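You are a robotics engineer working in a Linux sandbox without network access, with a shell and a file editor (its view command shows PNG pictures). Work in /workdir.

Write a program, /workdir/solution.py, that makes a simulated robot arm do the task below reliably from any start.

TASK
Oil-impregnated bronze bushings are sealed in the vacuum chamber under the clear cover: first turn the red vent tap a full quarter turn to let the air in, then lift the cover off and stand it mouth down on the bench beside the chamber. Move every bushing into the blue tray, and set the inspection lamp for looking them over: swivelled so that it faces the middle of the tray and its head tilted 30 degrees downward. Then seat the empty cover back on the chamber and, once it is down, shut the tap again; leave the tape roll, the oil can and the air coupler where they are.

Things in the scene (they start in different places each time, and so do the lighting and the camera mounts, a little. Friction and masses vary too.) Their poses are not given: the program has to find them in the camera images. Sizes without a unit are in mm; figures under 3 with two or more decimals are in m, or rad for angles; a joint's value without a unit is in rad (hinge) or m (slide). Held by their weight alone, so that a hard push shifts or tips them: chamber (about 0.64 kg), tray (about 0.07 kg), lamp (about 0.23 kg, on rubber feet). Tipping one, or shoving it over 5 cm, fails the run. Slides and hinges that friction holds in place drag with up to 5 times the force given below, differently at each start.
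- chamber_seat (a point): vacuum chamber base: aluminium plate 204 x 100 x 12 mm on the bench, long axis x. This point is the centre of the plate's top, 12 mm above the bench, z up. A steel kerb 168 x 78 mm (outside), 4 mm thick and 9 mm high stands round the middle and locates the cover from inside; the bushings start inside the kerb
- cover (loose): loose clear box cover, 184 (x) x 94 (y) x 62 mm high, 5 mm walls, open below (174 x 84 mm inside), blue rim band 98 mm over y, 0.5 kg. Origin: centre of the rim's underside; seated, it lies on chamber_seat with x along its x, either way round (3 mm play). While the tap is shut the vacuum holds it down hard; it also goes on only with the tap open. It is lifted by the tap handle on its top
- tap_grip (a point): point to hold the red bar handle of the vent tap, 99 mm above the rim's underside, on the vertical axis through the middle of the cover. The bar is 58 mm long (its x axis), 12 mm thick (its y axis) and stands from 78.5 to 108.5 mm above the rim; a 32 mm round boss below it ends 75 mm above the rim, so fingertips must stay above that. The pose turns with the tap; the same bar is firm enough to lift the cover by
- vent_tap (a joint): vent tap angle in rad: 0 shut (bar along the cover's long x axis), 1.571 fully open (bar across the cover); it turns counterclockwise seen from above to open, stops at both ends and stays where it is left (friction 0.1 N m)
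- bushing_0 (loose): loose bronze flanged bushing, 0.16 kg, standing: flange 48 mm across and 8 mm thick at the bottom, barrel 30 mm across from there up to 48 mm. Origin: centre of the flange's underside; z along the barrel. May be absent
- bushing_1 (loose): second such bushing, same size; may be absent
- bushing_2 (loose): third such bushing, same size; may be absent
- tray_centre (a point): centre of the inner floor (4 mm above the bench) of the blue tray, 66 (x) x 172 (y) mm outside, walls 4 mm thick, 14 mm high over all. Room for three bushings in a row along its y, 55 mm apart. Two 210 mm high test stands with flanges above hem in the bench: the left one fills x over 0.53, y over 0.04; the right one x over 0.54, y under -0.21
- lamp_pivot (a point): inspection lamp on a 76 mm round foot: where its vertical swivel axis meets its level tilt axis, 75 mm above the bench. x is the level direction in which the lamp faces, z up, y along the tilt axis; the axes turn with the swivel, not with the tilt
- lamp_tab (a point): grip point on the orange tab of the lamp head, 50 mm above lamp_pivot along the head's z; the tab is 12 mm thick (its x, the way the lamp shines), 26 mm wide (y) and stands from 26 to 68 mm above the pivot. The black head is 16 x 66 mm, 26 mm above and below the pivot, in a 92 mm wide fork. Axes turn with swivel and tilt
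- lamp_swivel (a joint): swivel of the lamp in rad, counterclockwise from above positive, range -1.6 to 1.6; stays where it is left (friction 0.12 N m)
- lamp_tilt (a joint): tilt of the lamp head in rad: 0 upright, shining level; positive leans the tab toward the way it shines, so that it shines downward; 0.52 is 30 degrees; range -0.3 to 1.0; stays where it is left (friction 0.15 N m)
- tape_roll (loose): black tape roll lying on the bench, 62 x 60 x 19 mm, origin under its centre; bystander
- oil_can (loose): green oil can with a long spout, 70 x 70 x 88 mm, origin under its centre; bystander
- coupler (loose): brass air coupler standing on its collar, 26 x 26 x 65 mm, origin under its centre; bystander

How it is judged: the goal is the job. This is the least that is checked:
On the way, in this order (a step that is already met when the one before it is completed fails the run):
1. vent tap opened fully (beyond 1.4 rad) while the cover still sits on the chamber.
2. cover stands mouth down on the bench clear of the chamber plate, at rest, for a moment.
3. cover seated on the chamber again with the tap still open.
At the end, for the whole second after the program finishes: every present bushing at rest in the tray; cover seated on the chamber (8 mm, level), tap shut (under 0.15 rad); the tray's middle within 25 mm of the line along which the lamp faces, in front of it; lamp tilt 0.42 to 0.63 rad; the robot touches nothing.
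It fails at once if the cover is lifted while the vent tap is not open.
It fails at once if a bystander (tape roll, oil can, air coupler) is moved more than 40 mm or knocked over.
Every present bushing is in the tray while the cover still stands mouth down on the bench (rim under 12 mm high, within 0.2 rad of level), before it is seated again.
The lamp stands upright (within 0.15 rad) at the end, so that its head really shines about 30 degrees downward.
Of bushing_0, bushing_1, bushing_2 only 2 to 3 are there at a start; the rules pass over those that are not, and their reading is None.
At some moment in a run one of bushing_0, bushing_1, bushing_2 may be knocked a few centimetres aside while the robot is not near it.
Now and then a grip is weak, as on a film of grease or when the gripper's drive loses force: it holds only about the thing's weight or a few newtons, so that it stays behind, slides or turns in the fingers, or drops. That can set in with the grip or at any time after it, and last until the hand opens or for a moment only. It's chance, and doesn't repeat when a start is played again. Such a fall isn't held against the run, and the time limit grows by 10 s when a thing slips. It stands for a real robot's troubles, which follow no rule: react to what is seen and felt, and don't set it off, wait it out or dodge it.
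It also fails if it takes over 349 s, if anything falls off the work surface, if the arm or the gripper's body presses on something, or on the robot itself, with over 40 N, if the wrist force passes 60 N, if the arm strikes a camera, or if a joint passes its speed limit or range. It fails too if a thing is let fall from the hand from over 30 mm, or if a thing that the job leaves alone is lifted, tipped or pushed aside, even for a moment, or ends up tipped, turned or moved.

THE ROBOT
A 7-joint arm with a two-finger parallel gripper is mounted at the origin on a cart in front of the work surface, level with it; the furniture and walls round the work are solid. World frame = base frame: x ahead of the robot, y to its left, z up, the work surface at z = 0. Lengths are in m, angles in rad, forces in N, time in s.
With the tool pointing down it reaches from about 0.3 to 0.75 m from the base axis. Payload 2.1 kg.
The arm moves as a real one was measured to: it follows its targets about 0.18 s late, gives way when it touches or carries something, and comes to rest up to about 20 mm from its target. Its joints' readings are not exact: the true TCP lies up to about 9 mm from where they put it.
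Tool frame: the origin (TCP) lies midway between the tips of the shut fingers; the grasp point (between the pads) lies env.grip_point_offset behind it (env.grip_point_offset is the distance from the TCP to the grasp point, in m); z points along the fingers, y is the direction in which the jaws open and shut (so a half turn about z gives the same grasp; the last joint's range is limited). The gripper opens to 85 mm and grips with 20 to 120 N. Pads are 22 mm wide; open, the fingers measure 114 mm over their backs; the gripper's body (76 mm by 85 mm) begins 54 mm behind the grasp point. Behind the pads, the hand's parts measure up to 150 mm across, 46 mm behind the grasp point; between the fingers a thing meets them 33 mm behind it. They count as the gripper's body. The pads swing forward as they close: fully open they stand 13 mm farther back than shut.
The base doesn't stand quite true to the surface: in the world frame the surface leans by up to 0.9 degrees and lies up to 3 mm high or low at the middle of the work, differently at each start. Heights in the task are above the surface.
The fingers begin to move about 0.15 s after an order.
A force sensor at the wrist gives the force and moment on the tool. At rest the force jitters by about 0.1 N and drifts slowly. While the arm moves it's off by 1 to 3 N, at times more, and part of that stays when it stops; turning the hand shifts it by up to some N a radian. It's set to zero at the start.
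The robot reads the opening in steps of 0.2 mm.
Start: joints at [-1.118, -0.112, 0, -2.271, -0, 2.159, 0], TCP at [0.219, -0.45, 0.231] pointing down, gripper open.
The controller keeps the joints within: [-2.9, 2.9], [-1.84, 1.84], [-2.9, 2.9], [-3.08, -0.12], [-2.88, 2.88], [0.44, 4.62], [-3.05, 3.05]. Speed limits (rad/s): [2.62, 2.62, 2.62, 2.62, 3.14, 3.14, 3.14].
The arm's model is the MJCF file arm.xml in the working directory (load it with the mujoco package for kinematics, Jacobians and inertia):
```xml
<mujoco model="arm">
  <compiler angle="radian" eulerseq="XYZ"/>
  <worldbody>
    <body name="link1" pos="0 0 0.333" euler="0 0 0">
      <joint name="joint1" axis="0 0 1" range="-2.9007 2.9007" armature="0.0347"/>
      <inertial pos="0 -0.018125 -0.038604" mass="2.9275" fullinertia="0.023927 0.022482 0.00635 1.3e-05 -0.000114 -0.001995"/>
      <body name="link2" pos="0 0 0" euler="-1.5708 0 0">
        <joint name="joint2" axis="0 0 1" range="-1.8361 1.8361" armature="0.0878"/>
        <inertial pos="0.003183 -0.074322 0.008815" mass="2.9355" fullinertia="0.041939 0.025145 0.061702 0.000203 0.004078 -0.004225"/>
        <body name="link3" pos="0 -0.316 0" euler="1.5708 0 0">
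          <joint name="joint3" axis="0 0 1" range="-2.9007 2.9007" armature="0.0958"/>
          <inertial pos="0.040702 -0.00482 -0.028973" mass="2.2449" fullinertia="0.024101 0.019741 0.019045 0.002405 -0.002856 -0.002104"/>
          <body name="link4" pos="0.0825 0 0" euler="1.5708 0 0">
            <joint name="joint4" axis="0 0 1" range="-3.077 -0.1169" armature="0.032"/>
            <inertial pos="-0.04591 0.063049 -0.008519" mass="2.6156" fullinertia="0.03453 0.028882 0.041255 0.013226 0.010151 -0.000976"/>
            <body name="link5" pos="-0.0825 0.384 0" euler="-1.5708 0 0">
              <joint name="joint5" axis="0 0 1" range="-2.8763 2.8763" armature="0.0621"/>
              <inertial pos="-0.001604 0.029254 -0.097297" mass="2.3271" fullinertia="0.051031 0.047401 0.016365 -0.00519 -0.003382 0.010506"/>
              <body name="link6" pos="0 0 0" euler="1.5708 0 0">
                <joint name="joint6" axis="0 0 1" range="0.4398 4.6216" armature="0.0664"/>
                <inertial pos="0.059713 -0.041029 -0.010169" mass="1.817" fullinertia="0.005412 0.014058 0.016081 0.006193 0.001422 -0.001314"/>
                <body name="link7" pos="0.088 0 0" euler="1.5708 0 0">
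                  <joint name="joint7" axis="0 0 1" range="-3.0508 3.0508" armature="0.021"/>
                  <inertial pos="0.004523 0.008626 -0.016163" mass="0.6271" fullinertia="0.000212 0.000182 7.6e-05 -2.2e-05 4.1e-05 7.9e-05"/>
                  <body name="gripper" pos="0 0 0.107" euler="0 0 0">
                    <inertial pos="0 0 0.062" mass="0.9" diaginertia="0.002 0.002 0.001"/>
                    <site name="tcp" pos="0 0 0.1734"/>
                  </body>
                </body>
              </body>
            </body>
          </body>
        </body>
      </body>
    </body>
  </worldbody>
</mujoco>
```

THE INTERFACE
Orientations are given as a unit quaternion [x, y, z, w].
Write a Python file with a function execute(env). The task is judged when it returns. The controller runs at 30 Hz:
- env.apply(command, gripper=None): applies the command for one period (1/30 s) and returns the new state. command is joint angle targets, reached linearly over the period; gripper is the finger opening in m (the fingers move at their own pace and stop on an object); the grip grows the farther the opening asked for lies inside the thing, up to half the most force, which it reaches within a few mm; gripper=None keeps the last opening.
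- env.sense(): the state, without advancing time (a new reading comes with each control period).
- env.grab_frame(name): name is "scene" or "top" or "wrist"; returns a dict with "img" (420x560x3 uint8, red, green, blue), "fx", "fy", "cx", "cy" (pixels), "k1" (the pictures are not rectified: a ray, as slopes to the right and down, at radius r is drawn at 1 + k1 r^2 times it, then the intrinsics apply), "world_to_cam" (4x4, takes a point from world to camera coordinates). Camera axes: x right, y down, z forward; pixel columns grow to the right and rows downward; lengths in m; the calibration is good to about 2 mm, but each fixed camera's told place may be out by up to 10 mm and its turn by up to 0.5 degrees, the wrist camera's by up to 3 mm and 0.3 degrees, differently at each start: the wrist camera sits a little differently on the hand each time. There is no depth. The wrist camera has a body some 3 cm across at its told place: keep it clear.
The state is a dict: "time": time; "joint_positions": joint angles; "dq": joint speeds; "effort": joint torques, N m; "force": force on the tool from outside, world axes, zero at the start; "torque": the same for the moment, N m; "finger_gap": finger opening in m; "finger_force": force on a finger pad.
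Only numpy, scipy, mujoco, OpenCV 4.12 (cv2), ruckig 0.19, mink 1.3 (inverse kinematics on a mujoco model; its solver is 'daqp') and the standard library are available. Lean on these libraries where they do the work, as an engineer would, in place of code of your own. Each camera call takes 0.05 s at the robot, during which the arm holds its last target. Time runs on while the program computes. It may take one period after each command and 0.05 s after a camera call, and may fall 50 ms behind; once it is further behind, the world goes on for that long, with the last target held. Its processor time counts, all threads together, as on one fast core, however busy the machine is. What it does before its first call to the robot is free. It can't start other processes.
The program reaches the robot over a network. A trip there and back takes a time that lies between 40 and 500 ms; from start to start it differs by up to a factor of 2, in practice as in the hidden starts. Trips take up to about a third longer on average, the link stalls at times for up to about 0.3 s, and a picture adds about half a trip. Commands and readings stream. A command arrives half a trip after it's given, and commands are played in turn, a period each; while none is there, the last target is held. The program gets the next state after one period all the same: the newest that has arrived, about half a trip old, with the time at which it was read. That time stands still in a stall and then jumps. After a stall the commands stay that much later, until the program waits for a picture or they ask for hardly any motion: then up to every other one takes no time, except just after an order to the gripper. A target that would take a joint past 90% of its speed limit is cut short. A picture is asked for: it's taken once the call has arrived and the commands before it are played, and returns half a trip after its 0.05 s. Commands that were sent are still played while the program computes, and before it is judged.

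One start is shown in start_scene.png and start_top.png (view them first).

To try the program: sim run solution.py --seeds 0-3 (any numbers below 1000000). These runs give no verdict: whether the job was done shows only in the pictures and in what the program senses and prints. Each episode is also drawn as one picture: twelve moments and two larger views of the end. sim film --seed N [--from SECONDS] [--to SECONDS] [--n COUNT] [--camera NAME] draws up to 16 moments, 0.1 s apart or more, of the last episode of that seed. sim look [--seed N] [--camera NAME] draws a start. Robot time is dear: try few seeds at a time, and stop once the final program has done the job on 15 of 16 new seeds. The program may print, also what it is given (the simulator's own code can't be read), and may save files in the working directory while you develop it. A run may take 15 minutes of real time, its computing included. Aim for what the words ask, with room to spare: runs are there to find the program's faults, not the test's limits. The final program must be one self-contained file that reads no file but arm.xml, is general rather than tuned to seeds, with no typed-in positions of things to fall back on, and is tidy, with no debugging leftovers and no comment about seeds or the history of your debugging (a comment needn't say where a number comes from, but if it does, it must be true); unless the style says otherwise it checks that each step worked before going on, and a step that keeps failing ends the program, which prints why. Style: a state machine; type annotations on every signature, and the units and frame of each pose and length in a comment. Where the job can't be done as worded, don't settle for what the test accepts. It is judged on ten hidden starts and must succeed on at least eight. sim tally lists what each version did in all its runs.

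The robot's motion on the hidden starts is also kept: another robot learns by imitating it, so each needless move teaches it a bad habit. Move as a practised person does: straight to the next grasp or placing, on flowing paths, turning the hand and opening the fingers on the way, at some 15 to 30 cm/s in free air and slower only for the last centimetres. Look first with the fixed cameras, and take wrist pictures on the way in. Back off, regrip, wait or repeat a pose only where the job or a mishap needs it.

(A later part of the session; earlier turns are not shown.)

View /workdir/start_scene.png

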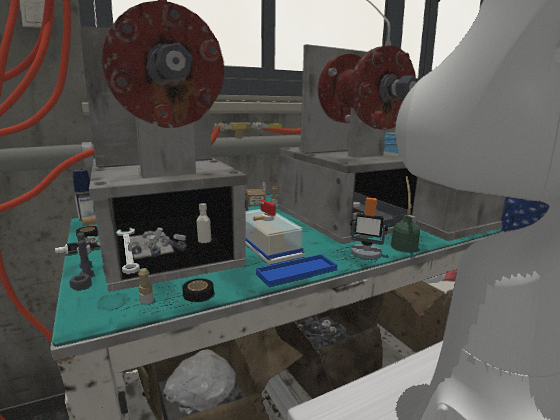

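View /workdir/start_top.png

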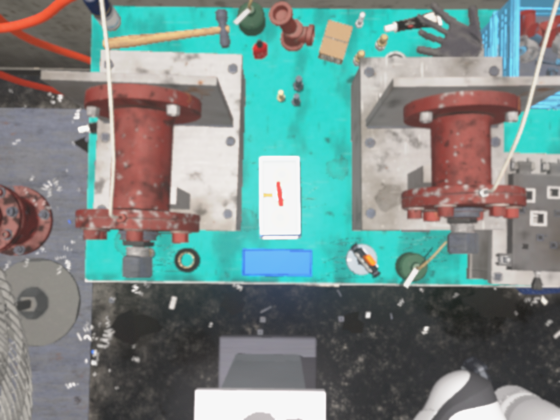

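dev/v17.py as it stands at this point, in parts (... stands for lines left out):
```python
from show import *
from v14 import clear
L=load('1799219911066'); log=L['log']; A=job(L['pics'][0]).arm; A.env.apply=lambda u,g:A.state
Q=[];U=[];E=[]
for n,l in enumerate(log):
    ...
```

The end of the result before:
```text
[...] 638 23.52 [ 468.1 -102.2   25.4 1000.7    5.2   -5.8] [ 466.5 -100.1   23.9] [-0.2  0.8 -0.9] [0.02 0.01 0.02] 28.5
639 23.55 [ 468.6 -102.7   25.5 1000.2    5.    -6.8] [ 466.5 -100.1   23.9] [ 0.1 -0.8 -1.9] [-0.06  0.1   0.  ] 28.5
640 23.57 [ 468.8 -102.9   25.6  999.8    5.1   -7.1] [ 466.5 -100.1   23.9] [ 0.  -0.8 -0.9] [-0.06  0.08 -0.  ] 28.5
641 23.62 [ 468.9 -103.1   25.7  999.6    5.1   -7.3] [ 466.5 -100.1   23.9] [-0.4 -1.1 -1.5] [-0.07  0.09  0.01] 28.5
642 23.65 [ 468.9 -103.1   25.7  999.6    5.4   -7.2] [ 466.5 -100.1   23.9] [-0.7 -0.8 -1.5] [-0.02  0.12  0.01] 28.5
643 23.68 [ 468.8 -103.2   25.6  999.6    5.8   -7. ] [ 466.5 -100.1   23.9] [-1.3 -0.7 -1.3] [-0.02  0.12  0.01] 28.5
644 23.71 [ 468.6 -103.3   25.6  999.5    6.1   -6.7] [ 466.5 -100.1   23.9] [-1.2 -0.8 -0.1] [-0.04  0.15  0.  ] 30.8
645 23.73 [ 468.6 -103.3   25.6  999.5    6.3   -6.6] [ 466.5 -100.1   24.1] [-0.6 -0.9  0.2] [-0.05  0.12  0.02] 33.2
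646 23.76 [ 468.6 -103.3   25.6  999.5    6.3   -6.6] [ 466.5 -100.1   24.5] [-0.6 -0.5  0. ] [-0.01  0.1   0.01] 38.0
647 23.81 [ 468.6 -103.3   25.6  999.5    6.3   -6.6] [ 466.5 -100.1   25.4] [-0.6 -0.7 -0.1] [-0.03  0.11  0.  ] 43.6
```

View /workdir/pics/part_2_0.png

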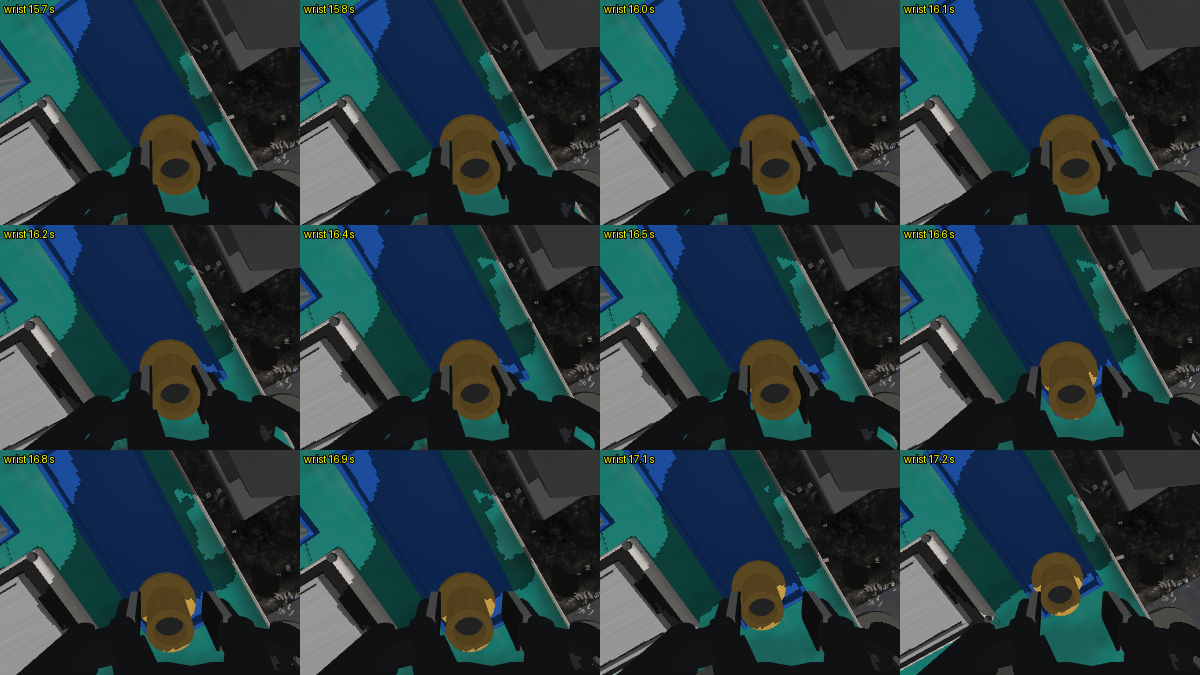

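```bash
cd /workdir; python - <<'E'
s=open('solution.py').read()
def sub(a,b,new):
    global s
    i=s.index(a); k=s.index(b,i); s=s[:i]+new+s[k:]
def rep(a,b):
    global s
    assert a in s,a; s=s.replace(a,b)
rep("from collections import Counter\n","from collections import Counter, deque\n")
rep("from scipy.optimize","from scipy.ndimage import uniform_filter1d\nfrom scipy.optimize")
rep("BUSHING = [cylinder(0.024, 0.0, 0.008), cylinder(0.015, 0.008, 0.048)]","BUSHING = [cylinder(0.0239, 0.0, 0.008), cylinder(0.015, 0.008, 0.048)]\nBORE = [ring(0.0105, 0.048)]  # the mouth of the bushing's hole")
rep("ACCELERATION, JERK = 0.8, 4.0  # m/s^2, m/s^3","ACCELERATION = 0.7  # m/s^2\nSMOOTHING = (5, 5)  # periods: the running means that round a path's corners")
sub("# The arm's drive, identified","def progress",'''# The arm's drive, identified from its torque readings: springs and dampers at the joints and at
# the flange, dry friction, a steady torque error and a weight on the hand that it doesn't allow for.
JOINT_SPRING = np.diag([40.0, 30, 50, 25, 35, 25, 10])  # N m/rad
JOINT_DAMPER = np.diag([4.15, 6.05, 5.05, 5, 3.05, 2, 1])  # N m s/rad
FLANGE_SPRING = np.diag([400.0, 400, 400, 15, 15, 15])  # N/m, N m/rad
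FLANGE_DAMPER = np.diag([39.0, 39, 39, 2.1, 2.1, 2.1])  # N s/m, N m s/rad
FRICTION = np.array([0.70, 1.14, 0.69, 0.97, 0.81, 0.56, 0.50])  # N m
TORQUE_BIAS = np.array([-0.43, -0.32, -0.21, 0.0, -0.02, -0.12, -0.04])  # N m
EXTRA_WEIGHT, EXTRA_WEIGHT_AT = 2.87, np.array([-0.046, -0.010, 0.231])  # N; m, hand frame
INERTIA_FACTOR = 1.1
# True joint angle minus its reading (rad), calibrated from wrist pictures.
JOINT_OFFSET = np.array([0.0, -5.0, 6.6, -3.1, 15.6, -11.9, -2.0]) * 1e-3


''')
sub("def progress","class Arm",'''@dataclass
class Leg:
    """A straight stretch of a path."""
    goal: Array  # pose
    speed: float = FAST  # m/s
    blend: float = 0.02  # m before the goal at which the path may bend into the next leg


def timed_path(start: Array, legs: Sequence[Leg]) -> Array:
    """Poses, one a period, from rest at `start` along the legs to rest, the corners rounded."""
    corners = np.array([start, *(leg.goal for leg in legs)])
    lengths = [max(np.linalg.norm(step[:3]), TURN_RADIUS * np.abs(step[3:]).max(), 1e-4)
               for step in np.diff(corners, axis=0)]
    lag = sum(width - 1 for width in SMOOTHING)  # periods
    passing = [0.0, *(min(a.speed, b.speed, 2 * a.blend / (lag * PERIOD))
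                      for a, b in zip(legs, legs[1:])), 0.0]  # m/s at each corner
    gains = 1.9 * ACCELERATION * np.array(lengths)  # m^2/s^2: what each leg can change speed^2 by
    for i in range(1, len(legs)):
        passing[i] = min(passing[i], np.sqrt(passing[i - 1] ** 2 + gains[i - 1]))
    for i in range(len(legs) - 1, 0, -1):
        passing[i] = min(passing[i], np.sqrt(passing[i + 1] ** 2 + gains[i]))

    poses, time = [start] * lag, PERIOD
    for i, leg in enumerate(legs):
        request, trajectory = ruckig.InputParameter(1), ruckig.Trajectory(1)
        request.current_velocity, request.target_velocity = [passing[i]], [passing[i + 1]]
        request.target_position = [lengths[i]]
        request.max_velocity, request.max_acceleration = [leg.speed], [ACCELERATION]
        ruckig.Ruckig(1).calculate(request, trajectory)
        while time < trajectory.duration:
            share = trajectory.at_time(time)[0][0] / lengths[i]
            poses.append(corners[i] + share * (corners[i + 1] - corners[i]))
            time += PERIOD
        time -= trajectory.duration
    path = np.array(poses + [corners[-1]] * lag)
    for width in SMOOTHING:
        path = uniform_filter1d(path, width, axis=0, mode="nearest")
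    return path[lag // 2:len(path) - lag // 2 + 1]


''')
rep("blended_path(self.target, legs)","timed_path(self.target, legs)")
rep("        self.ticks = 0\n","        self.forces = deque([np.zeros(3)], maxlen=3)  # N, world: the latest readings\n        self.ticks = 0\n")
rep('''    def solve(self''','''    @property
    def force(self) -> Array:
        """Force (N, world) on the tool, without single spikes."""
        return np.median(self.forces, axis=0)

    def solve(self''')
rep("JOINT_OFFSET, self.opening)\n","JOINT_OFFSET, self.opening)\n        self.forces.append(self.state[\"force\"])\n")
rep("min(0.3, 2.0 / max","min(0.35, 3.0 / max")
sub("        flange, contact, inertia =","    def follow",'''        flange, point, inertia = np.zeros((6, 7)), np.zeros((3, 7)), np.zeros(7)
        mujoco.mj_jacBody(model, data, flange[:3], flange[3:], gripper)
        mujoco.mj_mulM(model, data, inertia, accelerations)
        torque = (INERTIA_FACTOR * inertia + FRICTION * self.sliding + TORQUE_BIAS
                  + (JOINT_DAMPER + flange.T @ FLANGE_DAMPER @ flange) @ speeds)
        for force, place in ((self.pushing, self.push_point), (EXTRA_WEIGHT * UP, EXTRA_WEIGHT_AT)):
            mujoco.mj_jac(model, data, point, None, placed([place], self.target)[0], gripper)
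            torque += point.T @ force
        return np.linalg.solve(JOINT_SPRING + flange.T @ FLANGE_SPRING @ flange, torque)

''')
sub("    def grip(self","\n\n# ------------------------------------------------------------------------------------- vision".replace("- vision","")[:40],'''    def grip(self, width: float, *legs: Leg) -> bool:
        """Go along the legs and close on a thing `width` (m) thick; tell if it is firmly held."""
        path = timed_path(self.target, legs)
        self.follow(path[:-4])
        self.opening = width - 0.010  # ordered early, as the fingers are slow to start
        self.follow(path[-4:])
        open_gap, stopped = self.gap, 0
        for _ in range(45):
            before = self.state
            self.step(self.target)
            if self.state["time"] > before["time"]:
                stopped += abs(self.gap - before["finger_gap"]) < 5e-4 < open_gap - self.gap
            if self.state["finger_force"] > FIRM_GRIP or stopped >= 4:
                break
        return abs(self.gap - width) < 0.004 and self.state["finger_force"] > FIRM_GRIP

    def release(self, opening: float) -> None:
        """Stop pushing and open the fingers to `opening` (m), or wider if they are pried apart."""
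        self.push, self.opening = np.zeros(3), min(max(opening, self.gap + 0.012), 0.085)
        self.hold(0.23)
''')
rep("TOOL_FROM_HAND =","FIRM_GRIP = 30.0  # N on a pad\nTOOL_FROM_HAND =")
rep('''        self.bronze = warm & (colour > 70) & (self.light > 45)''','''        self.bronze = warm & (colour > 90) & (self.light > 45)''')

sub("def fit_bushing","# ----------------------------------------------------------------------------------- clearance",'''def fit_bushing(view: View, guess: Array, z_spread: float, tilt_spread: float,
                gates: Sequence[float] = (14, 5, 2)) -> tuple[Array, float]:
    """Pose of a bushing near `guess`, and the share of the edges round it that it explains."""
    def pose(p: Array) -> Array:
        return compose(guess + make_pose(*p[:3]), make_pose(pitch=p[3], roll=p[4]))

    def near(edges: Array, pose: Array) -> Array:
        return edges[view.misfit(edges, placed(BUSHING, pose))[0] < 1.5 * gates[0]]

    edges = near(view.bronze_edges, guess)
    outlines = [Outline(view, edges, lambda p: placed(BUSHING, pose(p)))]
    if tilt_of(guess) < LYING:
        outlines.append(Outline(view, edges * [1, 1, -1, -1], lambda p: placed(BORE, pose(p))))
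    found, counts = fit(outlines, np.zeros(5), [0.01, 0.01, z_spread, tilt_spread, tilt_spread], gates)
    around = len(view.matching(edges, placed(BUSHING, pose(found)), 8.0))
    return pose(found), counts[0] / max(around, 40)


def standing_bushings(view: View, support: Callable[[Array], Array]) -> list[Array]:
    """Poses of the bushings that stand in full view; `support` gives the z (m) under x, y."""
    x, y = np.meshgrid(np.arange(0.40, 0.80, 0.004), np.arange(-0.22, 0.12, 0.004))
    spots = np.c_[x.ravel(), y.ravel()]
    spots = np.c_[spots, support(spots)]
    samples = np.vstack([ring(0.021, 0.008, 12), ring(0.0125, BUSHING_HEIGHT, 8)])
    pixels = view.pixels(spots[:, None] + samples).astype(np.float32)

    def share(mask: Array) -> Array:
        return cv2.remap(mask.astype(np.float32), pixels, None, cv2.INTER_LINEAR).mean(axis=1)

    score = share(view.bronze & ~view.hidden) / np.maximum(share(~view.hidden), 0.7)
    found = []
    while score.max() > 0.75 and len(found) < 3:
        spot = spots[score.argmax()]
        score[np.hypot(*(spots[:, :2] - spot[:2]).T) < 0.04] = 0
        pose, quality = fit_bushing(view, make_pose(*spot), 0.0015, 0.1)
        if quality > 0.85 and tilt_of(pose) < 0.1:
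            found.append(pose)
    return found


def upset_bushings(view: View, support: Callable[[Array], Array], known: Solids) -> list[Array]:
    """Poses of bushings that lean or lie, in the bronze patches that `known` doesn't explain."""
    covered = cv2.dilate(view.silhouette(known).astype(np.uint8), np.ones((7, 7), np.uint8))
    found = []
    for patch in view.blobs(view.bronze & ~view.hidden & (covered == 0), 0.03, 900)[:2]:
        middle = patch.mean(axis=0)
        if not within_reach(middle):
            continue
        middle[2] = support(middle[None, :2])[0] + 0.024
        guesses = [compose(make_pose(*middle, yaw, tilt), make_pose(z=-0.019))
                   for tilt, count in ((0.3, 4), (1.75, 10))
                   for yaw in np.arange(count) * 2 * np.pi / count]

        def overlap(pose: Array) -> float:
            drawn = view.silhouette(placed(BUSHING, pose)) & ~view.hidden
            return float((2.0 * view.bronze[drawn] - 1).sum())

        rough = sorted((fit_bushing(view, g, 0.006, 0.3, (20,))[0] for g in guesses), key=overlap)
        pose, quality = max((fit_bushing(view, g, 0.006, 0.3, (10, 4, 2)) for g in rough[-4:]),
                            key=lambda result: result[1])
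        if quality > 0.6:
            found.append(pose)
    return found


''')
rep('''    def misfit(self''','''    @cached_property
    def bronze_edges(self) -> Array:
        return self.edges(self.bronze)

    def misfit(self''')
rep("# The test stands (m","LYING = 0.9  # rad of tilt beyond which a bushing doesn't fall back on its flange\n\n# The test stands (m")
rep("STAND_FRONT, LEFT_STAND, RIGHT_STAND, STAND_TOP = 0.535, 0.046, -0.215, 0.215","STAND_FRONT, LEFT_STAND, RIGHT_STAND, STAND_TOP = 0.53, 0.046, -0.215, 0.215")
sub("WRIST_CAMERA =","# ----------------------------------------------------------------------------------------- job",'''WRIST_CAMERA = np.array([[-0.067, -0.015, 0.143]])  # m, hand frame
WRIST = np.array([[0.0, 0.0, 0.28]])  # m, hand frame
WRIST_LANE = (-0.22, 0.012)  # m, world y of the wrist between the stands' flanges
LAST_LINK = np.vstack([ring(0.045, 0.173, 8), [[0.082, -0.035, 0.176], [0.065, -0.065, 0.176],
                                                [0.035, -0.082, 0.176]]])  # m, hand frame
ROOM = 0.007  # m of clearance that is enough


def clearance(hands: Sequence[Array], opening: float, blocks: Sequence[Block],
              carried: Solids = ()) -> float:
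    """Least distance (m) from the blocks of the hand, at any of its poses, and what it carries.

    `carried` is given in the hand frame.
    """
    inner, knuckle = opening / 2, 0.061 + 0.14 * opening
    profile = [(0.011, inner, 0.0), (0.011, inner + 0.008, 0.0), (0.014, inner + 0.017, 0.02),
               (0.017, inner + 0.02, 0.045), (0.013, knuckle, 0.075), (0.013, knuckle, 0.095),
               (0.032, 0.035, 0.075)]  # m, hand frame: half thickness, half width, height
    gripper = np.array([[a * x, b * y, z] for x, y, z in profile
                        for a in (-1, 0, 1) for b in (-1, 1)])
    parts = [np.vstack([gripper, LAST_LINK, *carried]), WRIST_CAMERA, WRIST]
    points, cameras, wrists = (np.vstack(p) for p in zip(*(placed(parts, h) for h in hands)))
    lane = wrists[wrists[:, 0] > STAND_FRONT, 1]
    return min(*(b.distance(points).min() for b in blocks),
               *(b.distance(cameras).min() - 0.016 for b in blocks),
               *(lane - WRIST_LANE[0]), *(WRIST_LANE[1] - lane))


def roomiest(choices: Sequence[Any], room: Callable[[Any], float]) -> Any:
    """The first choice whose `room` (m) is enough, or else the one with the most."""
    rooms = []
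    for choice in choices:
        rooms.append(room(choice))
        if rooms[-1] >= ROOM:
            return choice
    return choices[int(np.argmax(rooms))]


''')
i=s.index("TAP_OPEN = ")
s=s[:i]+'''TAP_OPEN = np.pi / 2  # rad
LAMP_TILT = np.radians(30)  # rad
NARROW, WIDE = 0.028, 0.044  # m: openings for the bar and the tab, and for a barrel
BAR_GRIP, TAB_GRIP, BARREL_GRIP = 0.086, 0.036, 0.020  # m: TCP above rim, pivot, flange's underside
COVER_WEIGHT, BUSHING_WEIGHT = 4.9, 1.57  # N
BUSHING_YAW = 0.6  # rad, world: hand yaw that keeps clear of both the row and the left stand
TRIES = 5


class State(Enum):
    SURVEY = auto()
    GRIP_TAP = auto()
    OPEN_TAP = auto()
    PARK_COVER = auto()
    FIND_BUSHINGS = auto()
    PICK_BUSHING = auto()
    PLACE_BUSHING = auto()
    SET_LAMP = auto()
    INSPECT = auto()
    SEAT_COVER = auto()
    SHUT_TAP = auto()
    WITHDRAW = auto()
    DONE = auto()


class Setback(Exception):
    """A step didn't work; the job goes on from `resume`."""

    def __init__(self, reason: str, resume: State) -> None:
        super().__init__(reason)
        self.resume = resume


class Job:
    """The state machine: each state is the method of the same name and returns the next."""

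    plate: Array  # pose of chamber_seat
    cover: Cover
    tray: Array  # pose of the tray's underside
    lamp: Array  # pose of the head, as in `fit_lamp`
    held: Array  # pose of the gripped thing, hand frame

    def __init__(self, env: Any) -> None:
        self.env, self.arm = env, Arm(env, mujoco.MjModel.from_xml_path("arm.xml"))
        self.camera_shift: Array | None = None  # m, hand frame
        self.bushings: list[Array] = []  # poses, as last seen or put
        self.bushing_count = 0
        self.cover_moved = False  # it has left its first place on the plate
        self.cover_astray = False  # it may have fallen, and lie any way
        self.closing_up = False  # only the cover and the tap are left to do

    def run(self) -> None:
        state, setbacks = State.SURVEY, Counter()
        while state is not State.DONE:
            try:
                state = getattr(self, state.name.lower())()
            except Setback as setback:
                setbacks[state] += 1
                print(f"{self.arm.state['time']:.1f} s, {state.name}: {setback}")
                if setbacks[state] >= TRIES:
                    print(f"Giving up: {state.name} failed {TRIES} times.")
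                    return
                state = setback.resume
        print(f"Done: {self.bushing_count} bushings in the tray, lamp set, chamber shut.")

    # Looking

    def look(self) -> View:
        """A wrist picture, its camera pose corrected by the arm's and the mount's calibration."""
        arm, frame = self.arm, self.env.grab_frame("wrist")
        arm.state = self.env.sense()
        told_hand = to_matrix(arm.hand_at(arm.state["joint_positions"]))
        mount = np.linalg.inv(frame["world_to_cam"] @ told_hand)  # camera to hand frame
        if self.camera_shift is None and arm.gap > 0.02:
            self.camera_shift = camera_shift(
                View(frame, to_matrix(arm.hand) @ mount, arm.hand, arm.gap))
        if self.camera_shift is not None:
            mount[:3, 3] += self.camera_shift
        return View(frame, to_matrix(arm.hand) @ mount, arm.hand, arm.gap)

    def support(self, spots: Array) -> Array:
        """World z (m) of what a thing would stand on at each world x, y (m)."""
        def on(pose: Array, half: tuple[float, float]) -> Array:
            local = (spots - pose[:2]) @ rotation(pose[3])[:2, :2]
            return np.all(np.abs(local) < half, axis=1)

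        return np.select([on(self.plate, (0.102, 0.05)), on(self.tray, (0.033, 0.086))],
                         [self.plate[2], self.tray[2] + TRAY_FLOOR], self.plate[2] - PLATE_TOP)

    def see_tray(self, view: View, spread: float) -> None:
        tray = fit_level(view, view.edges(view.blue, view.bench), TRAY, self.tray, spread)
        self.tray = self.tray if tray is None else tray

    def see_plate(self, view: View) -> None:
        plate = fit_level(view, view.against_bench, PLATE, self.plate, 0.004,
                          placed(COVER, self.cover.pose))
        self.plate = self.plate if plate is None else plate

    def see_cover(self, view: View, guesses: Sequence[Cover], tilt_spread: float) -> None:
        """Fit the cover from each guess and keep the best."""
        plate = self.plate if self.cover_moved else None
        cover, count = max((fit_cover(view, guess, plate, tilt_spread) for guess in guesses),
                           key=lambda result: result[1])
        if count < 100:
            self.cover_astray = self.cover_moved
            self.arm.release(NARROW)
            raise Setback("the cover can't be made out", State.GRIP_TAP)
        self.cover = cover
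        if not self.cover_moved:
            self.plate = make_pose(*cover.pose[:4])

    def find_cover(self, view: View) -> None:
        """Find the cover by its red bar, wherever it lies in the picture."""
        bench = self.plate[2] - PLATE_TOP
        lies = [(self.cover.pose[2], 0.0)]  # world z (m) of the rim's centre, and roll (rad)
        if self.cover_astray:
            lies = [(bench, 0.0), (bench + 0.01, 0.2), (bench + 0.02, -0.1),
                    (bench + 0.03, 0.55), (bench + 0.05, 0.0)]
        guesses = []
        for z, roll in lies:
            lean = rotation(self.plate[3], 0.0, roll) @ [0, 0, 0.098]  # m, rim to the bar's middle
            bars = [rectangle(b)[0] for b in view.blobs(view.red, z + lean[2], 300)]
            bars = [bar for bar in bars if within_reach(bar)]
            if not bars:
                raise Setback("the tap isn't in the wrist picture", State.GRIP_TAP)
            tap = wrap(bars[0][3] - self.plate[3] - TAP_OPEN / 2, np.pi) + TAP_OPEN / 2
            guesses.append(Cover(make_pose(*(bars[0][:3] - lean), self.plate[3], 0.0, roll), tap))
        self.see_cover(view, guesses, 0.2 if self.cover_astray else 0.008)
        self.cover_astray = False

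    def see_bushings(self, view: View) -> None:
        """Replace what is known of the bushings by what the picture shows, where it can."""
        def out_of_sight(pose: Array) -> bool:
            pixels = view.pixels(np.vstack(placed(BUSHING, pose)))
            return bool(np.any((pixels < 0) | (pixels > (559, 262))))

        def remembered() -> list[Array]:
            return [old for old in self.bushings
                    if out_of_sight(old) and all(apart(old, new) > 0.04 for new in seen)]

        seen = standing_bushings(view, self.support)
        if len(seen + remembered()) < (self.bushing_count or 3):
            known = [*placed(LAMP_TAB, self.lamp), *placed(FITTINGS, self.cover.pose),
                     *(solid for b in seen + remembered() for solid in placed(BUSHING, b))]
            seen += upset_bushings(view, self.support, known)
        self.bushings = seen + remembered()
        self.bushing_count = min(max(self.bushing_count, len(seen)), 3)

    # What the job has come to

    def in_tray(self, bushing: Array) -> bool:
        """Whether the bushing stands or lies on the tray's floor, not propped on its wall."""
        local = relative(self.tray, bushing)
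        if tilt_of(local) > LYING:
            x, y, z = compose(local, make_pose(z=0.024))[:3]
            return abs(x) < 0.012 and abs(y) < 0.066 and z < TRAY_FLOOR + 0.025
        return abs(local[0]) < 0.008 and abs(local[1]) < 0.061 and tilt_of(local) < 0.1

    def seated(self) -> bool:
        local = relative(self.plate, self.cover.pose)
        return np.abs(local[:2]).max() < 0.006 and local[2] < 0.003 and tilt_of(local) < 0.045

    def parked(self) -> bool:
        local = relative(self.plate, self.cover.pose)
        return local[1] < -0.101 and local[2] < 0.005 - PLATE_TOP and tilt_of(local) < 0.07

    def facing_for_tray(self) -> float:
        """World yaw (rad) from the lamp to the tray's middle."""
        return float(np.arctan2(*(self.tray - self.lamp)[1::-1]))

    def lamp_is_right(self) -> bool:
        miss = abs(wrap(self.lamp[3] - self.facing_for_tray())) * apart(self.lamp, self.tray)  # m
        return miss < 0.012 and abs(self.lamp[4] - LAMP_TILT) < 0.055

    # Planning

    def blocks(self, but: Array | None = None) -> list[Block]:
        """What the hand must keep clear of, leaving out the bushing `but`."""
        cover, lamp = self.cover.pose, self.lamp
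        return [*STANDS, Block(cover, (0.092, 0.047), cover[2] + 0.062),
                Block(cover, (0.016, 0.045), cover[2] + 0.078),
                Block(cover, (0.006, 0.029), cover[2] + 0.109),
                Block(lamp, (0.010, 0.046), lamp[2] + 0.026),
                Block(compose(lamp, make_pose(z=0.05)), (0.012, 0.013), lamp[2] + 0.068),
                *(Block(compose(b, make_pose(z=0.024)), (0, 0), b[2] + BUSHING_HEIGHT,
                        0.015 + 0.015 * np.sin(tilt_of(b))) for b in self.bushings if b is not but)]

    def usual_lean(self) -> float:
        """How far (rad) the hand leans along the tap's bar.

        It is enough for the camera to clear the right stand where the cover is parked, and little
        enough for the forearm to clear the left one at the chamber.
        """
        return float(np.clip(0.08 + (LEFT_STAND - self.plate[1] - 0.075) / 0.28, 0.05, 0.16))

    def bar_grip(self) -> Array:
        """Hand pose on the tap's bar, leaning more than usual only if the cover lies askew."""
        bar = compose(self.cover.pose, make_pose(yaw=self.cover.tap))
        pads = make_pose(z=BAR_GRIP + 0.01)  # bar frame
        grips = [compose(bar, compose(pads + make_pose(pitch=lean), make_pose(z=-0.01)))
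                 for lean in self.usual_lean() + np.arange(0, 0.8, 0.05)]
        if tilt_of(bar) < 0.07:
            return grips[0]
        return roomiest(grips, lambda hand: clearance([hand], NARROW, STANDS))

    def parking(self) -> Array:
        """Cover pose on the bench between the chamber and the right stand."""
        spot = compose(self.plate, make_pose(y=-0.113, z=-PLATE_TOP))
        return make_pose(spot[0], max(spot[1], RIGHT_STAND + 0.054), spot[2], self.plate[3] * 0.7)

    def barrel_grip(self, bushing: Array) -> tuple[Array, float]:
        """Upright hand pose on a bushing's barrel with room round it, and the opening (m)."""
        axis, tilt = rotation(*bushing[3:])[:, 2], tilt_of(bushing)
        along = wrap(np.arctan2(axis[1], axis[0]) - BUSHING_YAW / 2, np.pi) + BUSHING_YAW / 2
        spot = bushing[:3] + 0.03 * axis - (0.03 - BARREL_GRIP) * UP  # m, world
        if tilt > LYING:
            spot[2] = max(spot[2], self.support(spot[None, :2])[0] + 0.008)
            return make_pose(*spot, along), WIDE
        opening, blocks = WIDE + 0.02 * np.sin(tilt), self.blocks(bushing)
        return roomiest([make_pose(*spot, yaw) for yaw in self.yaws_near(BUSHING_YAW)],
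                        lambda hand: clearance([hand], opening, blocks)), opening

    @staticmethod
    def yaws_near(yaw: float) -> list[float]:
        """The hand yaws (rad, world) that the wrist allows, the nearest to `yaw` first."""
        return sorted(np.arange(-0.8, 2.0, 0.1), key=lambda other: abs(other - yaw))

    def slots(self) -> list[Array]:
        """Bushing poses on the tray's floor in the order of filling, the ends first."""
        places = (0.053, -0.053, 0.0) if self.bushing_count > 2 else (0.038, -0.038)  # m, tray y
        return [compose(self.tray, make_pose(y=y, z=TRAY_FLOOR)) for y in places]

    def free_slot(self) -> tuple[Array, float]:
        """The first slot with room, shifted a little off its neighbours, and that room (m)."""
        def room(spot: Array) -> float:
            return min([0.005, *(apart(spot, compose(b, make_pose(z=0.02))) - FLANGE_WIDTH
                                 for b in self.bushings)])

        spots = [max((compose(slot, make_pose(y=y)) for y in (0.0, 0.001, -0.001, 0.002, -0.002)),
                     key=room) for slot in self.slots()]
        best = max(spots, key=lambda spot: min(room(spot), 0.002))
        return best, room(best)

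    def next_bushing(self) -> Array | None:
        """The nearest bushing that isn't in the tray, or one in it that takes up two slots."""
        waiting = [b for b in self.bushings if not self.in_tray(b)]
        settled = [b for b in self.bushings if self.in_tray(b)]
        outside = all(apart(b, slot) > FLANGE_WIDTH for b in waiting for slot in self.slots())
        if waiting and settled and outside and self.free_slot()[1] < 0.0:
            return max(settled, key=lambda b: min(apart(b, slot) for slot in self.slots()))
        return min(waiting, key=lambda b: b[0], default=None)

    def hand_to_set(self, held: Array, slot: Array, yaw: float) -> Array:
        """Upright hand pose at `yaw` that puts a bushing, `held` in the hand frame, in a slot."""
        hand = make_pose(yaw=yaw)
        bushing = compose(hand, held)
        middle = compose(bushing, make_pose(z=0.022 if tilt_of(bushing) > LYING else 0.0))
        lowest = np.vstack(placed(BUSHING, bushing))[:, 2].min()
        return hand + make_pose(*(slot[:3] - [middle[0], middle[1], lowest]))

    def over(self, goal: Array, height: float) -> list[Leg]:
        """Legs that rise to the world z `height` (m), if below it, and go on to `goal`."""
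        start = self.arm.target
        if start[2] > height - 0.005:
            return [Leg(goal)]
        return [Leg(raised(start, height - start[2])), Leg(goal)]

    def turn(self, start: Array, end: Array, speed: float, width: float) -> bool:
        """Turn a gripped thing `width` (m) thick from the pose `start` to `end` at `speed` (rad/s).

        Breaks off and returns False if the thing pries the fingers apart or leaves them.
        """
        arm, grip = self.arm, relative(start, self.arm.target)
        path = timed_path(start, [Leg(end, TURN_RADIUS * speed)])
        return arm.follow(np.array([compose(pose, grip) for pose in path]),
                          lambda: abs(arm.gap - width) > 0.004)

    # States

'''+s[s.index("    def survey(self)"):s.index("    def grip_tap(self)")]+'''    def grip_tap(self) -> State:
        """Look at the cover on the way in and take hold of the tap's bar."""
        arm, (x, y) = self.arm, self.cover.pose[:2]
        hover = compose(make_pose(x, np.clip(y, RIGHT_STAND + 0.105, LEFT_STAND - 0.1),
                                  self.plate[2], self.plate[3] + self.cover.tap),
                        make_pose(0.012, 0.0, 0.2 if self.cover_astray else 0.17,
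                                  pitch=self.usual_lean()))
        arm.opening = max(NARROW, arm.opening or 0.0)
        arm.travel(*self.over(hover, 0.15))
        arm.opening = NARROW
        view = self.look()
        self.find_cover(view)
        if self.cover_moved and self.parked():
            self.see_plate(view)
            if not self.closing_up:
                return State.FIND_BUSHINGS
            if any(b[0] > self.plate[0] - 0.1 for b in standing_bushings(view, self.support)):
                self.closing_up = False
                raise Setback("a bushing is still in the chamber", State.FIND_BUSHINGS)

        grip = self.bar_grip()
        if not arm.grip(BAR_WIDTH, Leg(compose(grip, make_pose(z=0.04)), blend=0.015),
                        Leg(grip, BRISK)):
            arm.release(NARROW)
            raise Setback("no firm grip on the tap's bar", State.GRIP_TAP)
        self.held = relative(arm.hand, self.cover.pose)
        if self.closing_up and self.seated():
            return State.SHUT_TAP
        if self.cover.tap < TAP_OPEN - 0.08 and tilt_of(self.cover.pose) < 0.07:
            return State.OPEN_TAP
        return self.state_for_carrying()

    def state_for_carrying(self) -> State:
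        """Where the gripped cover goes: one that hangs askew is first stood on the bench."""
        hand = compose(self.plate, inverse(self.held))
        level = abs(hand[4] - self.usual_lean()) < 0.06
        return State.SEAT_COVER if self.closing_up and level else State.PARK_COVER

    def turn_tap(self, goal: float) -> None:
        """Turn the gripped tap onto its stop at `goal` (rad), bearing down on the cover."""
        arm = self.arm
        for _ in range(2):
            arm.push, arm.push_point = -8 * UP, np.zeros(3)
            start = make_pose(*self.cover.pose[:3], self.cover.pose[3] + self.cover.tap)
            angle = goal - self.cover.tap
            turned = self.turn(start, start + make_pose(yaw=angle + 0.025 * np.sign(angle)),
                               1.3, BAR_WIDTH)
            view = self.look() if turned else None
            arm.push = np.zeros(3)
            arm.give_in()
            self.cover.tap = arm.hand[3] - self.cover.pose[3]
            if view is None or abs(arm.gap - BAR_WIDTH) > 0.003:
                break
            self.see_cover(view, [self.cover], 0.02)
            by_hand = arm.hand[3] - self.cover.pose[3]
            if max(abs(self.cover.tap - goal), abs(by_hand - goal)) < 0.06:
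                self.held = relative(arm.hand, self.cover.pose)
                return
        arm.release(NARROW)
        raise Setback("the tap didn't turn all the way", State.GRIP_TAP)

    def open_tap(self) -> State:
        self.turn_tap(TAP_OPEN)
        return self.state_for_carrying()

    def carry_cover(self, *legs: Leg) -> None:
        """Carry the gripped cover along legs whose goals are poses of the cover."""
        arm, grip = self.arm, inverse(self.held)

        def amiss() -> bool:
            return arm.gap < BAR_WIDTH - 0.005 or arm.force[2] < -14 or np.hypot(*arm.force[:2]) > 10

        self.cover_moved = True
        arm.push, arm.push_point = COVER_WEIGHT * UP, compose(self.held, make_pose(z=0.045))[:3]
        carried = arm.travel(*(Leg(compose(leg.goal, grip), leg.speed, leg.blend) for leg in legs),
                             watch=amiss)
        self.cover.pose = compose(arm.target, self.held)
        if carried:
            return
        self.cover_astray = True
        slipped = arm.gap < BAR_WIDTH - 0.005
        if not slipped:
            self.lower_until_it_rests()
        arm.release(NARROW)
        raise Setback("the cover slipped from the fingers" if slipped else "the cover caught",
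                      State.GRIP_TAP)

    def lower_until_it_rests(self) -> None:
        """Let the gripped cover down where it is, until something bears its weight."""
        arm = self.arm
        arm.hold(0.2)
        arm.give_in()
        arm.travel(Leg(raised(arm.target, -0.09), SLOW), watch=lambda: arm.force[2] > 0.0)
        arm.give_in()

    def park_cover(self) -> State:
        """Lift the cover over the bushings and stand it beside the chamber."""
        arm, start, spot = self.arm, self.cover.pose, self.parking()
        grip, rim = inverse(self.held), box(0.184, 0.098, 0.0, 0.0)

        def on_low_edge(pose: Array) -> Array:
            """`pose` moved so that the cover falls flat onto the spot from its lowest edge."""
            low = np.argsort(placed([rim], pose)[0][:, 2])[:4]
            return pose + make_pose(*(placed([rim], spot)[0] - placed([rim], pose)[0])[low].mean(axis=0))

        lies = [on_low_edge(spot + make_pose(pitch=share * start[4], roll=share * start[5]))
                for share in np.linspace(0, 1, 6)]
        end = roomiest(lies, lambda pose: clearance([compose(pose, grip)], BAR_WIDTH, STANDS))
        height = self.plate[2] + BUSHING_HEIGHT + 0.022  # m, world z of the rim's lowest point
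        lift = max(height - placed([rim], start)[0][:, 2].min(), 0.01)
        self.carry_cover(Leg(raised(start, lift), BRISK * 1.5, 0.015),
                         Leg(raised(end, height - spot[2]), FAST, 0.012),
                         Leg(raised(end, 0.006), BRISK * 1.25), Leg(raised(end, -0.001), SLOW))
        self.cover.pose = spot
        arm.push = np.zeros(3)
        arm.hold(0.1)
        arm.release(NARROW)
        return State.GRIP_TAP if self.closing_up else State.FIND_BUSHINGS

    def find_bushings(self) -> State:
        """Look over the open chamber and the cover beside it, and farther if a bushing is missing."""
        arm = self.arm
        arm.opening = WIDE
        arm.travel(*self.over(compose(self.plate, make_pose(0.012, -0.012, 0.165, 0.7)), 0.125))
        view = self.look()
        self.see_cover(view, [self.cover], 0.03)
        self.see_plate(view)
        if not self.parked():
            self.cover_astray = True
            raise Setback("the cover doesn't stand clear on the bench", State.GRIP_TAP)
        self.see_tray(view, 0.015)
        self.see_bushings(view)
        for beside in (0.0, 0.13, -0.12):  # m along the tray's y
            if len(self.bushings) >= max(self.bushing_count, 2):
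                return State.PICK_BUSHING
            lookout = compose(self.tray, make_pose(0.02 if beside else 0.05, beside, 0.24))
            arm.travel(Leg(make_pose(lookout[0], arm.target[1], 0.24)), Leg(lookout))
            self.see_bushings(self.look())
        if len(self.bushings) < max(self.bushing_count, 2):
            raise Setback("a bushing is nowhere to be seen", State.FIND_BUSHINGS)
        return State.PICK_BUSHING

    def pick_bushing(self) -> State:
        """Grip the next bushing, with a look at it on the way in."""
        arm, bushing = self.arm, self.next_bushing()
        if bushing is None:
            return State.SET_LAMP
        fresh = arm.target[2] > 0.15 and apart(arm.target, bushing) < 0.09 and tilt_of(bushing) < 0.1
        if not fresh:
            grip, _ = self.barrel_grip(make_pose(*bushing[:3]))
            hover = compose(grip, make_pose(x=0.008, z=0.085))
            hover[1] = min(hover[1], LEFT_STAND - 0.085) if hover[0] > STAND_FRONT else hover[1]
            arm.travel(*self.over(hover, 0.09))
            self.see_bushings(self.look())
            if len(self.bushings) < self.bushing_count:
                raise Setback("a bushing has gone from its place", State.FIND_BUSHINGS)
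            bushing = self.next_bushing()
            if bushing is None:
                return State.SET_LAMP
            if apart(arm.target, bushing) > 0.09:
                return State.PICK_BUSHING

        grip, arm.opening = self.barrel_grip(bushing)
        if not arm.grip(BARREL_WIDTH, Leg(raised(grip, 0.048), blend=0.015), Leg(grip, BRISK)):
            arm.release(WIDE)
            raise Setback("no firm grip on the bushing", State.PICK_BUSHING)
        axis = rotation(*relative(arm.hand, bushing)[3:])[:, 2]
        barrel = relative(arm.hand, compose(bushing, make_pose(z=0.03)))
        self.held = compose(make_pose(barrel[0], 0.0, barrel[2], pitch=np.arctan2(axis[0], axis[2])),
                            make_pose(z=-0.03))
        self.bushings = [b for b in self.bushings if b is not bushing]
        return State.PLACE_BUSHING

    def route_to(self, down: Array) -> list[Leg]:
        """Legs that carry the gripped bushing, as low as is clear, to above the hand pose `down`."""
        start, blocks = self.arm.target, self.blocks()
        hover, load = raised(down, 0.04), placed(BUSHING[:1], self.held)
        routes = []
        for lift in (0.036, 0.062):  # m; the fingers clear a bushing that stays behind
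            top = raised(start, lift)
            mouth = make_pose(min(down[0] + 0.04, start[0]), (start[1] + down[1]) / 2, top[2],
                              (start[3] + down[3]) / 2)
            last = [Leg(raised(hover, top[2] - hover[2]), blend=0.012)] if lift > 0.05 else []
            routes += [[Leg(top, BRISK * 1.5, 0.012), *via, *last, Leg(hover)]
                       for via in ([], [Leg(mouth, blend=0.04)])]
        return roomiest(routes, lambda legs: clearance(timed_path(start, legs)[10::2],
                                                       BARREL_WIDTH, blocks, load))

    def place_bushing(self) -> State:
        """Carry the gripped bushing to the tray, look, and set it in a free slot."""
        arm, (slot, _), blocks = self.arm, self.free_slot(), self.blocks()
        yaws = self.yaws_near(arm.target[3])
        if tilt_of(self.held) > LYING:
            yaws = [self.tray[3] + np.pi / 2, self.tray[3]]
        down = roomiest([self.hand_to_set(self.held, slot, yaw) for yaw in yaws],
                        lambda hand: clearance([hand], WIDE, blocks))
        arm.push, arm.push_point = BUSHING_WEIGHT * UP, np.zeros(3)

        def lost() -> bool:
            return arm.gap < BARREL_WIDTH - 0.005

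        view = self.look() if arm.travel(*self.route_to(down), watch=lost) else None
        if view is None or lost():
            x, y = arm.hand[:2]
            self.bushings.append(make_pose(x, y, self.support(np.array([[x, y]]))[0]))
            arm.release(WIDE)
            raise Setback("the bushing slipped from the fingers", State.PICK_BUSHING)

        self.see_tray(view, 0.004)
        for slide in (0.0, 0.01, 0.02):  # m that it may have slid down the pads
            bushing, quality = fit_bushing(view, compose(raised(view.hand, -slide), self.held),
                                           0.003, 0.06)
            if quality > 0.8:
                self.held = relative(view.hand, bushing)
                break
        slot, _ = self.free_slot()
        down = self.hand_to_set(self.held, slot, down[3])
        down[:2] += (arm.target - view.hand)[:2] / 2
        arm.travel(Leg(raised(down, 0.016), BRISK), Leg(raised(down, 0.004), BRISK), Leg(down, SLOW))
        self.bushings.append(slot if tilt_of(self.held) < LYING else compose(down, self.held))
        arm.release(WIDE)
        return State.PICK_BUSHING

    def set_lamp(self) -> State:
        """Swivel the lamp toward the tray and tilt its head, bearing down so that it stands."""
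        arm = self.arm
        hover = compose(make_pose(*self.lamp[:3], self.lamp[3] - np.pi / 2),
                        make_pose(x=0.012, z=0.125))
        path = timed_path(arm.target, self.over(hover, 0.16))
        arm.follow(path[:len(path) // 2])
        arm.opening = NARROW
        arm.follow(path[len(path) // 2:])
        view = self.look()
        tabs = [t.mean(axis=0) for t in view.blobs(view.orange, self.lamp[2] + 0.05, 300)]
        tab = min(tabs, key=lambda t: apart(t, self.lamp), default=None)
        if tab is None or apart(tab, self.lamp) > 0.07:
            raise Setback("the lamp's tab isn't in the wrist picture", State.SET_LAMP)
        guess = self.lamp.copy()
        guess[2] = self.tray[2] + PIVOT_HEIGHT
        guess[:2] += (tab - compose(guess, make_pose(z=0.05))[:3])[:2]
        lamp = fit_lamp(view, guess)
        if lamp is None:
            raise Setback("the lamp can't be made out", State.SET_LAMP)
        self.lamp = lamp

        grips = [compose(lamp, make_pose(y=0.015 * lean, z=TAB_GRIP, yaw=-np.pi / 2, pitch=lean))
                 for lean in np.arange(0, -0.36, -0.05)]
        grip = roomiest(grips, lambda hand: clearance([hand], NARROW, STANDS))
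        if not arm.grip(TAB_WIDTH, Leg(compose(grip, make_pose(z=0.048)), blend=0.015),
                        Leg(grip, BRISK)):
            arm.release(NARROW)
            raise Setback("no firm grip on the lamp's tab", State.SET_LAMP)
        goal = make_pose(*lamp[:3], lamp[3] + wrap(self.facing_for_tray() - lamp[3]), LAMP_TILT)
        goal[3:5] += 0.015 * np.sign(goal - lamp)[3:5]  # for the give of the wrist and the pads
        backward = -rotation((lamp[3] + goal[3]) / 2)[:, 0] * np.sign(goal[4] - lamp[4])
        arm.push, arm.push_point = -20 * UP + 3 * backward, relative(arm.target, lamp)[:3]
        arm.hold(0.2)
        if not self.turn(lamp, goal, 0.7, TAB_WIDTH):
            arm.give_in()
            goal = compose(arm.hand, relative(grip, lamp))
        arm.push, self.lamp = np.zeros(3), goal
        arm.hold(0.2)
        arm.release(NARROW)
        return State.INSPECT

    def inspect(self) -> State:
        """On the way back to the cover, check the lamp and the tray."""
        arm = self.arm
        middle = (self.lamp + self.tray) / 2
        lookout = make_pose(middle[0] + 0.045, middle[1] + 0.02, 0.215, 0.25)
        arm.travel(Leg(compose(arm.target, make_pose(z=0.055)), BRISK * 1.5, 0.015), Leg(lookout))
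        view = self.look()
        lamp = fit_lamp(view, self.lamp)
        self.lamp = self.lamp if lamp is None else lamp
        self.see_tray(view, 0.004)
        self.see_bushings(view)
        if len(self.bushings) < self.bushing_count:
            raise Setback("a bushing has gone from the tray", State.FIND_BUSHINGS)
        if self.next_bushing() is not None:
            raise Setback("a bushing isn't down in the tray", State.PICK_BUSHING)
        if lamp is None or not self.lamp_is_right():
            raise Setback("the lamp isn't set right", State.SET_LAMP)
        self.closing_up = True
        return State.GRIP_TAP

    def seat_cover(self) -> State:
        """Bring the cover over the kerb, look, and let it down."""
        arm, start = self.arm, self.cover.pose
        height = self.plate[2] + KERB_HEIGHT + 0.024  # m, world z of the rim
        self.carry_cover(Leg(raised(start, height - start[2]), BRISK * 1.5, 0.012),
                         Leg(raised(self.plate, KERB_HEIGHT + 0.018)))
        view = self.look()
        self.see_cover(view, [self.cover], 0.03)
        self.held = relative((view.hand + arm.target) / 2, self.cover.pose)
        if self.state_for_carrying() is State.PARK_COVER:
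            raise Setback("the cover has turned in the fingers", State.PARK_COVER)
        self.carry_cover(Leg(raised(self.plate, KERB_HEIGHT + 0.005), BRISK),
                         Leg(raised(self.plate, -0.001), SLOW))
        arm.push = -2 * UP
        arm.hold(0.17)
        self.see_cover(self.look(), [self.cover], 0.03)
        arm.give_in()
        self.held = relative(arm.hand, self.cover.pose)
        if not self.seated():
            raise Setback("the cover didn't go down over the kerb", State.SEAT_COVER)
        return State.SHUT_TAP

    def shut_tap(self) -> State:
        self.turn_tap(0.0)
        return State.WITHDRAW

    def withdraw(self) -> State:
        """Let go, rise clear and check the result."""
        arm = self.arm
        arm.release(NARROW)
        arm.travel(Leg(compose(arm.target, make_pose(z=0.075)), BRISK * 1.5))
        self.see_cover(self.look(), [self.cover], 0.008)
        if not self.seated() or self.cover.tap > 0.09:
            raise Setback("the chamber isn't shut", State.GRIP_TAP)
        return State.DONE


def execute(env: Any) -> None:
    Job(env).run()
'''
rep("TRAY = [box","FITTINGS = [box(0.036, 0.1, 0.06, 0.085)]  # cover frame: round the tap's brass stem and nozzle\nTRAY = [box")
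rep('''def fit_cover(view: View, guess: Cover, plate: Array | None,
              tilt_spread: float = 0.03, gates: Sequence[float] = (20, 6, 2.5)) -> tuple[Cover, int]:''','''def fit_cover(view: View, guess: Cover, plate: Array | None,
              tilt_spread: float) -> tuple[Cover, int]:''')
rep("tilt_spread, tilt_spread, 0.2], gates)","tilt_spread, tilt_spread, 0.2],\n                                   (24, 8, 2.5))")
open('solution.py','w').write(s)
E
cd dev; cat > v24.py <<'E'
from show import *
import time
p=S.timed_path(S.make_pose(),[S.Leg(S.make_pose(z=.07),.18,.015),S.Leg(S.make_pose(y=.11,z=.07),.25,.012),S.Leg(S.make_pose(y=.11,z=.006),.15),S.Leg(S.make_pose(y=.11),.04)])
print(len(p),(np.c_[p[:,1:3]*1e3,np.r_[0,np.linalg.norm(np.diff(p[:,:3],axis=0),axis=1)*3e4]]).round(1)[::2].tolist(),p[0],p[-1])
L=load('1799219911066'); P=L['pics']
for n in(3,4,5,6,8,10,11):
    j=job(P[n]); v=j.look(); t=time.time()
    if n in(4,6): print(n,S.fit_bushing(v,S.compose(v.hand,j.held),.003,.06),time.time()-t); continue
    bs=S.standing_bushings(v,j.support); t=time.time()-t
    for b in bs:
        print(n,b,S.fit_bushing(v,b,.0015,.1)[1],t,S.fit([S.Outline(v,v.bronze_edges*[1,1,-1,-1],lambda p:S.placed([S.ring(p[0],.048)],b))],np.array([.0105]),[.003],(2,1.5)))
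E
python v24.py
```

```text
62 [[0.0, 0.0, 0.0], [0.0, 0.3, 6.5], [0.0, 1.6, 25.7], [0.0, 5.0, 60.7], [0.0, 11.2, 104.2], [0.0, 20.2, 143.4], [0.0, 31.1, 168.5], [0.0, 42.8, 176.5], [0.2, 54.1, 163.8], [1.7, 63.0, 125.8], [6.7, 68.1, 109.1], [16.0, 69.8, 157.8], [29.2, 70.0, 208.9], [44.6, 70.0, 236.1], [60.7, 70.0, 242.4], [76.2, 70.0, 227.4], [89.7, 70.0, 193.9], [100.1, 69.5, 142.6], [106.6, 67.0, 94.6], [109.4, 61.3, 103.0], [110.0, 52.8, 135.5], [110.0, 43.0, 148.5], [110.0, 33.0, 148.7], [110.0, 23.5, 139.5], [110.0, 15.3, 115.8], [110.0, 9.3, 82.7], [110.0, 5.2, 54.5], [110.0, 2.5, 36.0], [110.0, 0.9, 20.9], [110.0, 0.2, 7.9], [110.0, 0.0, 1.1]] [0. 0. 0. 0. 0. 0.] [0.   0.11 0.   0.   0.   0.  ]
3 [ 0.5896 -0.0416  0.0132  0.     -0.0037 -0.0045] 1.0 0.08309555053710938 (array([0.0101]), [23])
3 [ 0.694  -0.0418  0.0152  0.      0.0057  0.0012] 1.0 0.08309555053710938 (array([0.0105]), [13])
4 (array([ 0.4662, -0.0028,  0.0311,  0.9996,  0.0098, -0.0054]), 1.0) 0.02780604362487793
5 [ 0.6934 -0.0416  0.0144  0.      0.0023 -0.0079] 1.0 0.05063986778259277 (array([0.0103]), [27])
6 (array([ 0.4642, -0.1105,  0.0326,  1.0006,  0.0114, -0.0045]), 1.0) 0.02506732940673828
8 [ 0.4664 -0.1015  0.0046  0.      0.0022 -0.0071] 1.0 0.08296751976013184 (array([0.0102]), [21])
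8 [ 0.4682  0.0085  0.0048  0.     -0.0019 -0.0028] 1.0 0.08296751976013184 (array([0.0102]), [17])
10 [ 0.4664 -0.1015  0.0047  0.      0.0118 -0.0005] 1.0 0.08447027206420898 (array([0.0101]), [21])
10 [ 0.4682  0.0086  0.0047  0.     -0.0028 -0.0034] 1.0 0.08447027206420898 (array([0.0101]), [16])
11 [ 0.466  -0.1006  0.0056  0.     -0.0134  0.007 ] 1.0 0.05396771430969238 (array([0.0105]), [16])
```

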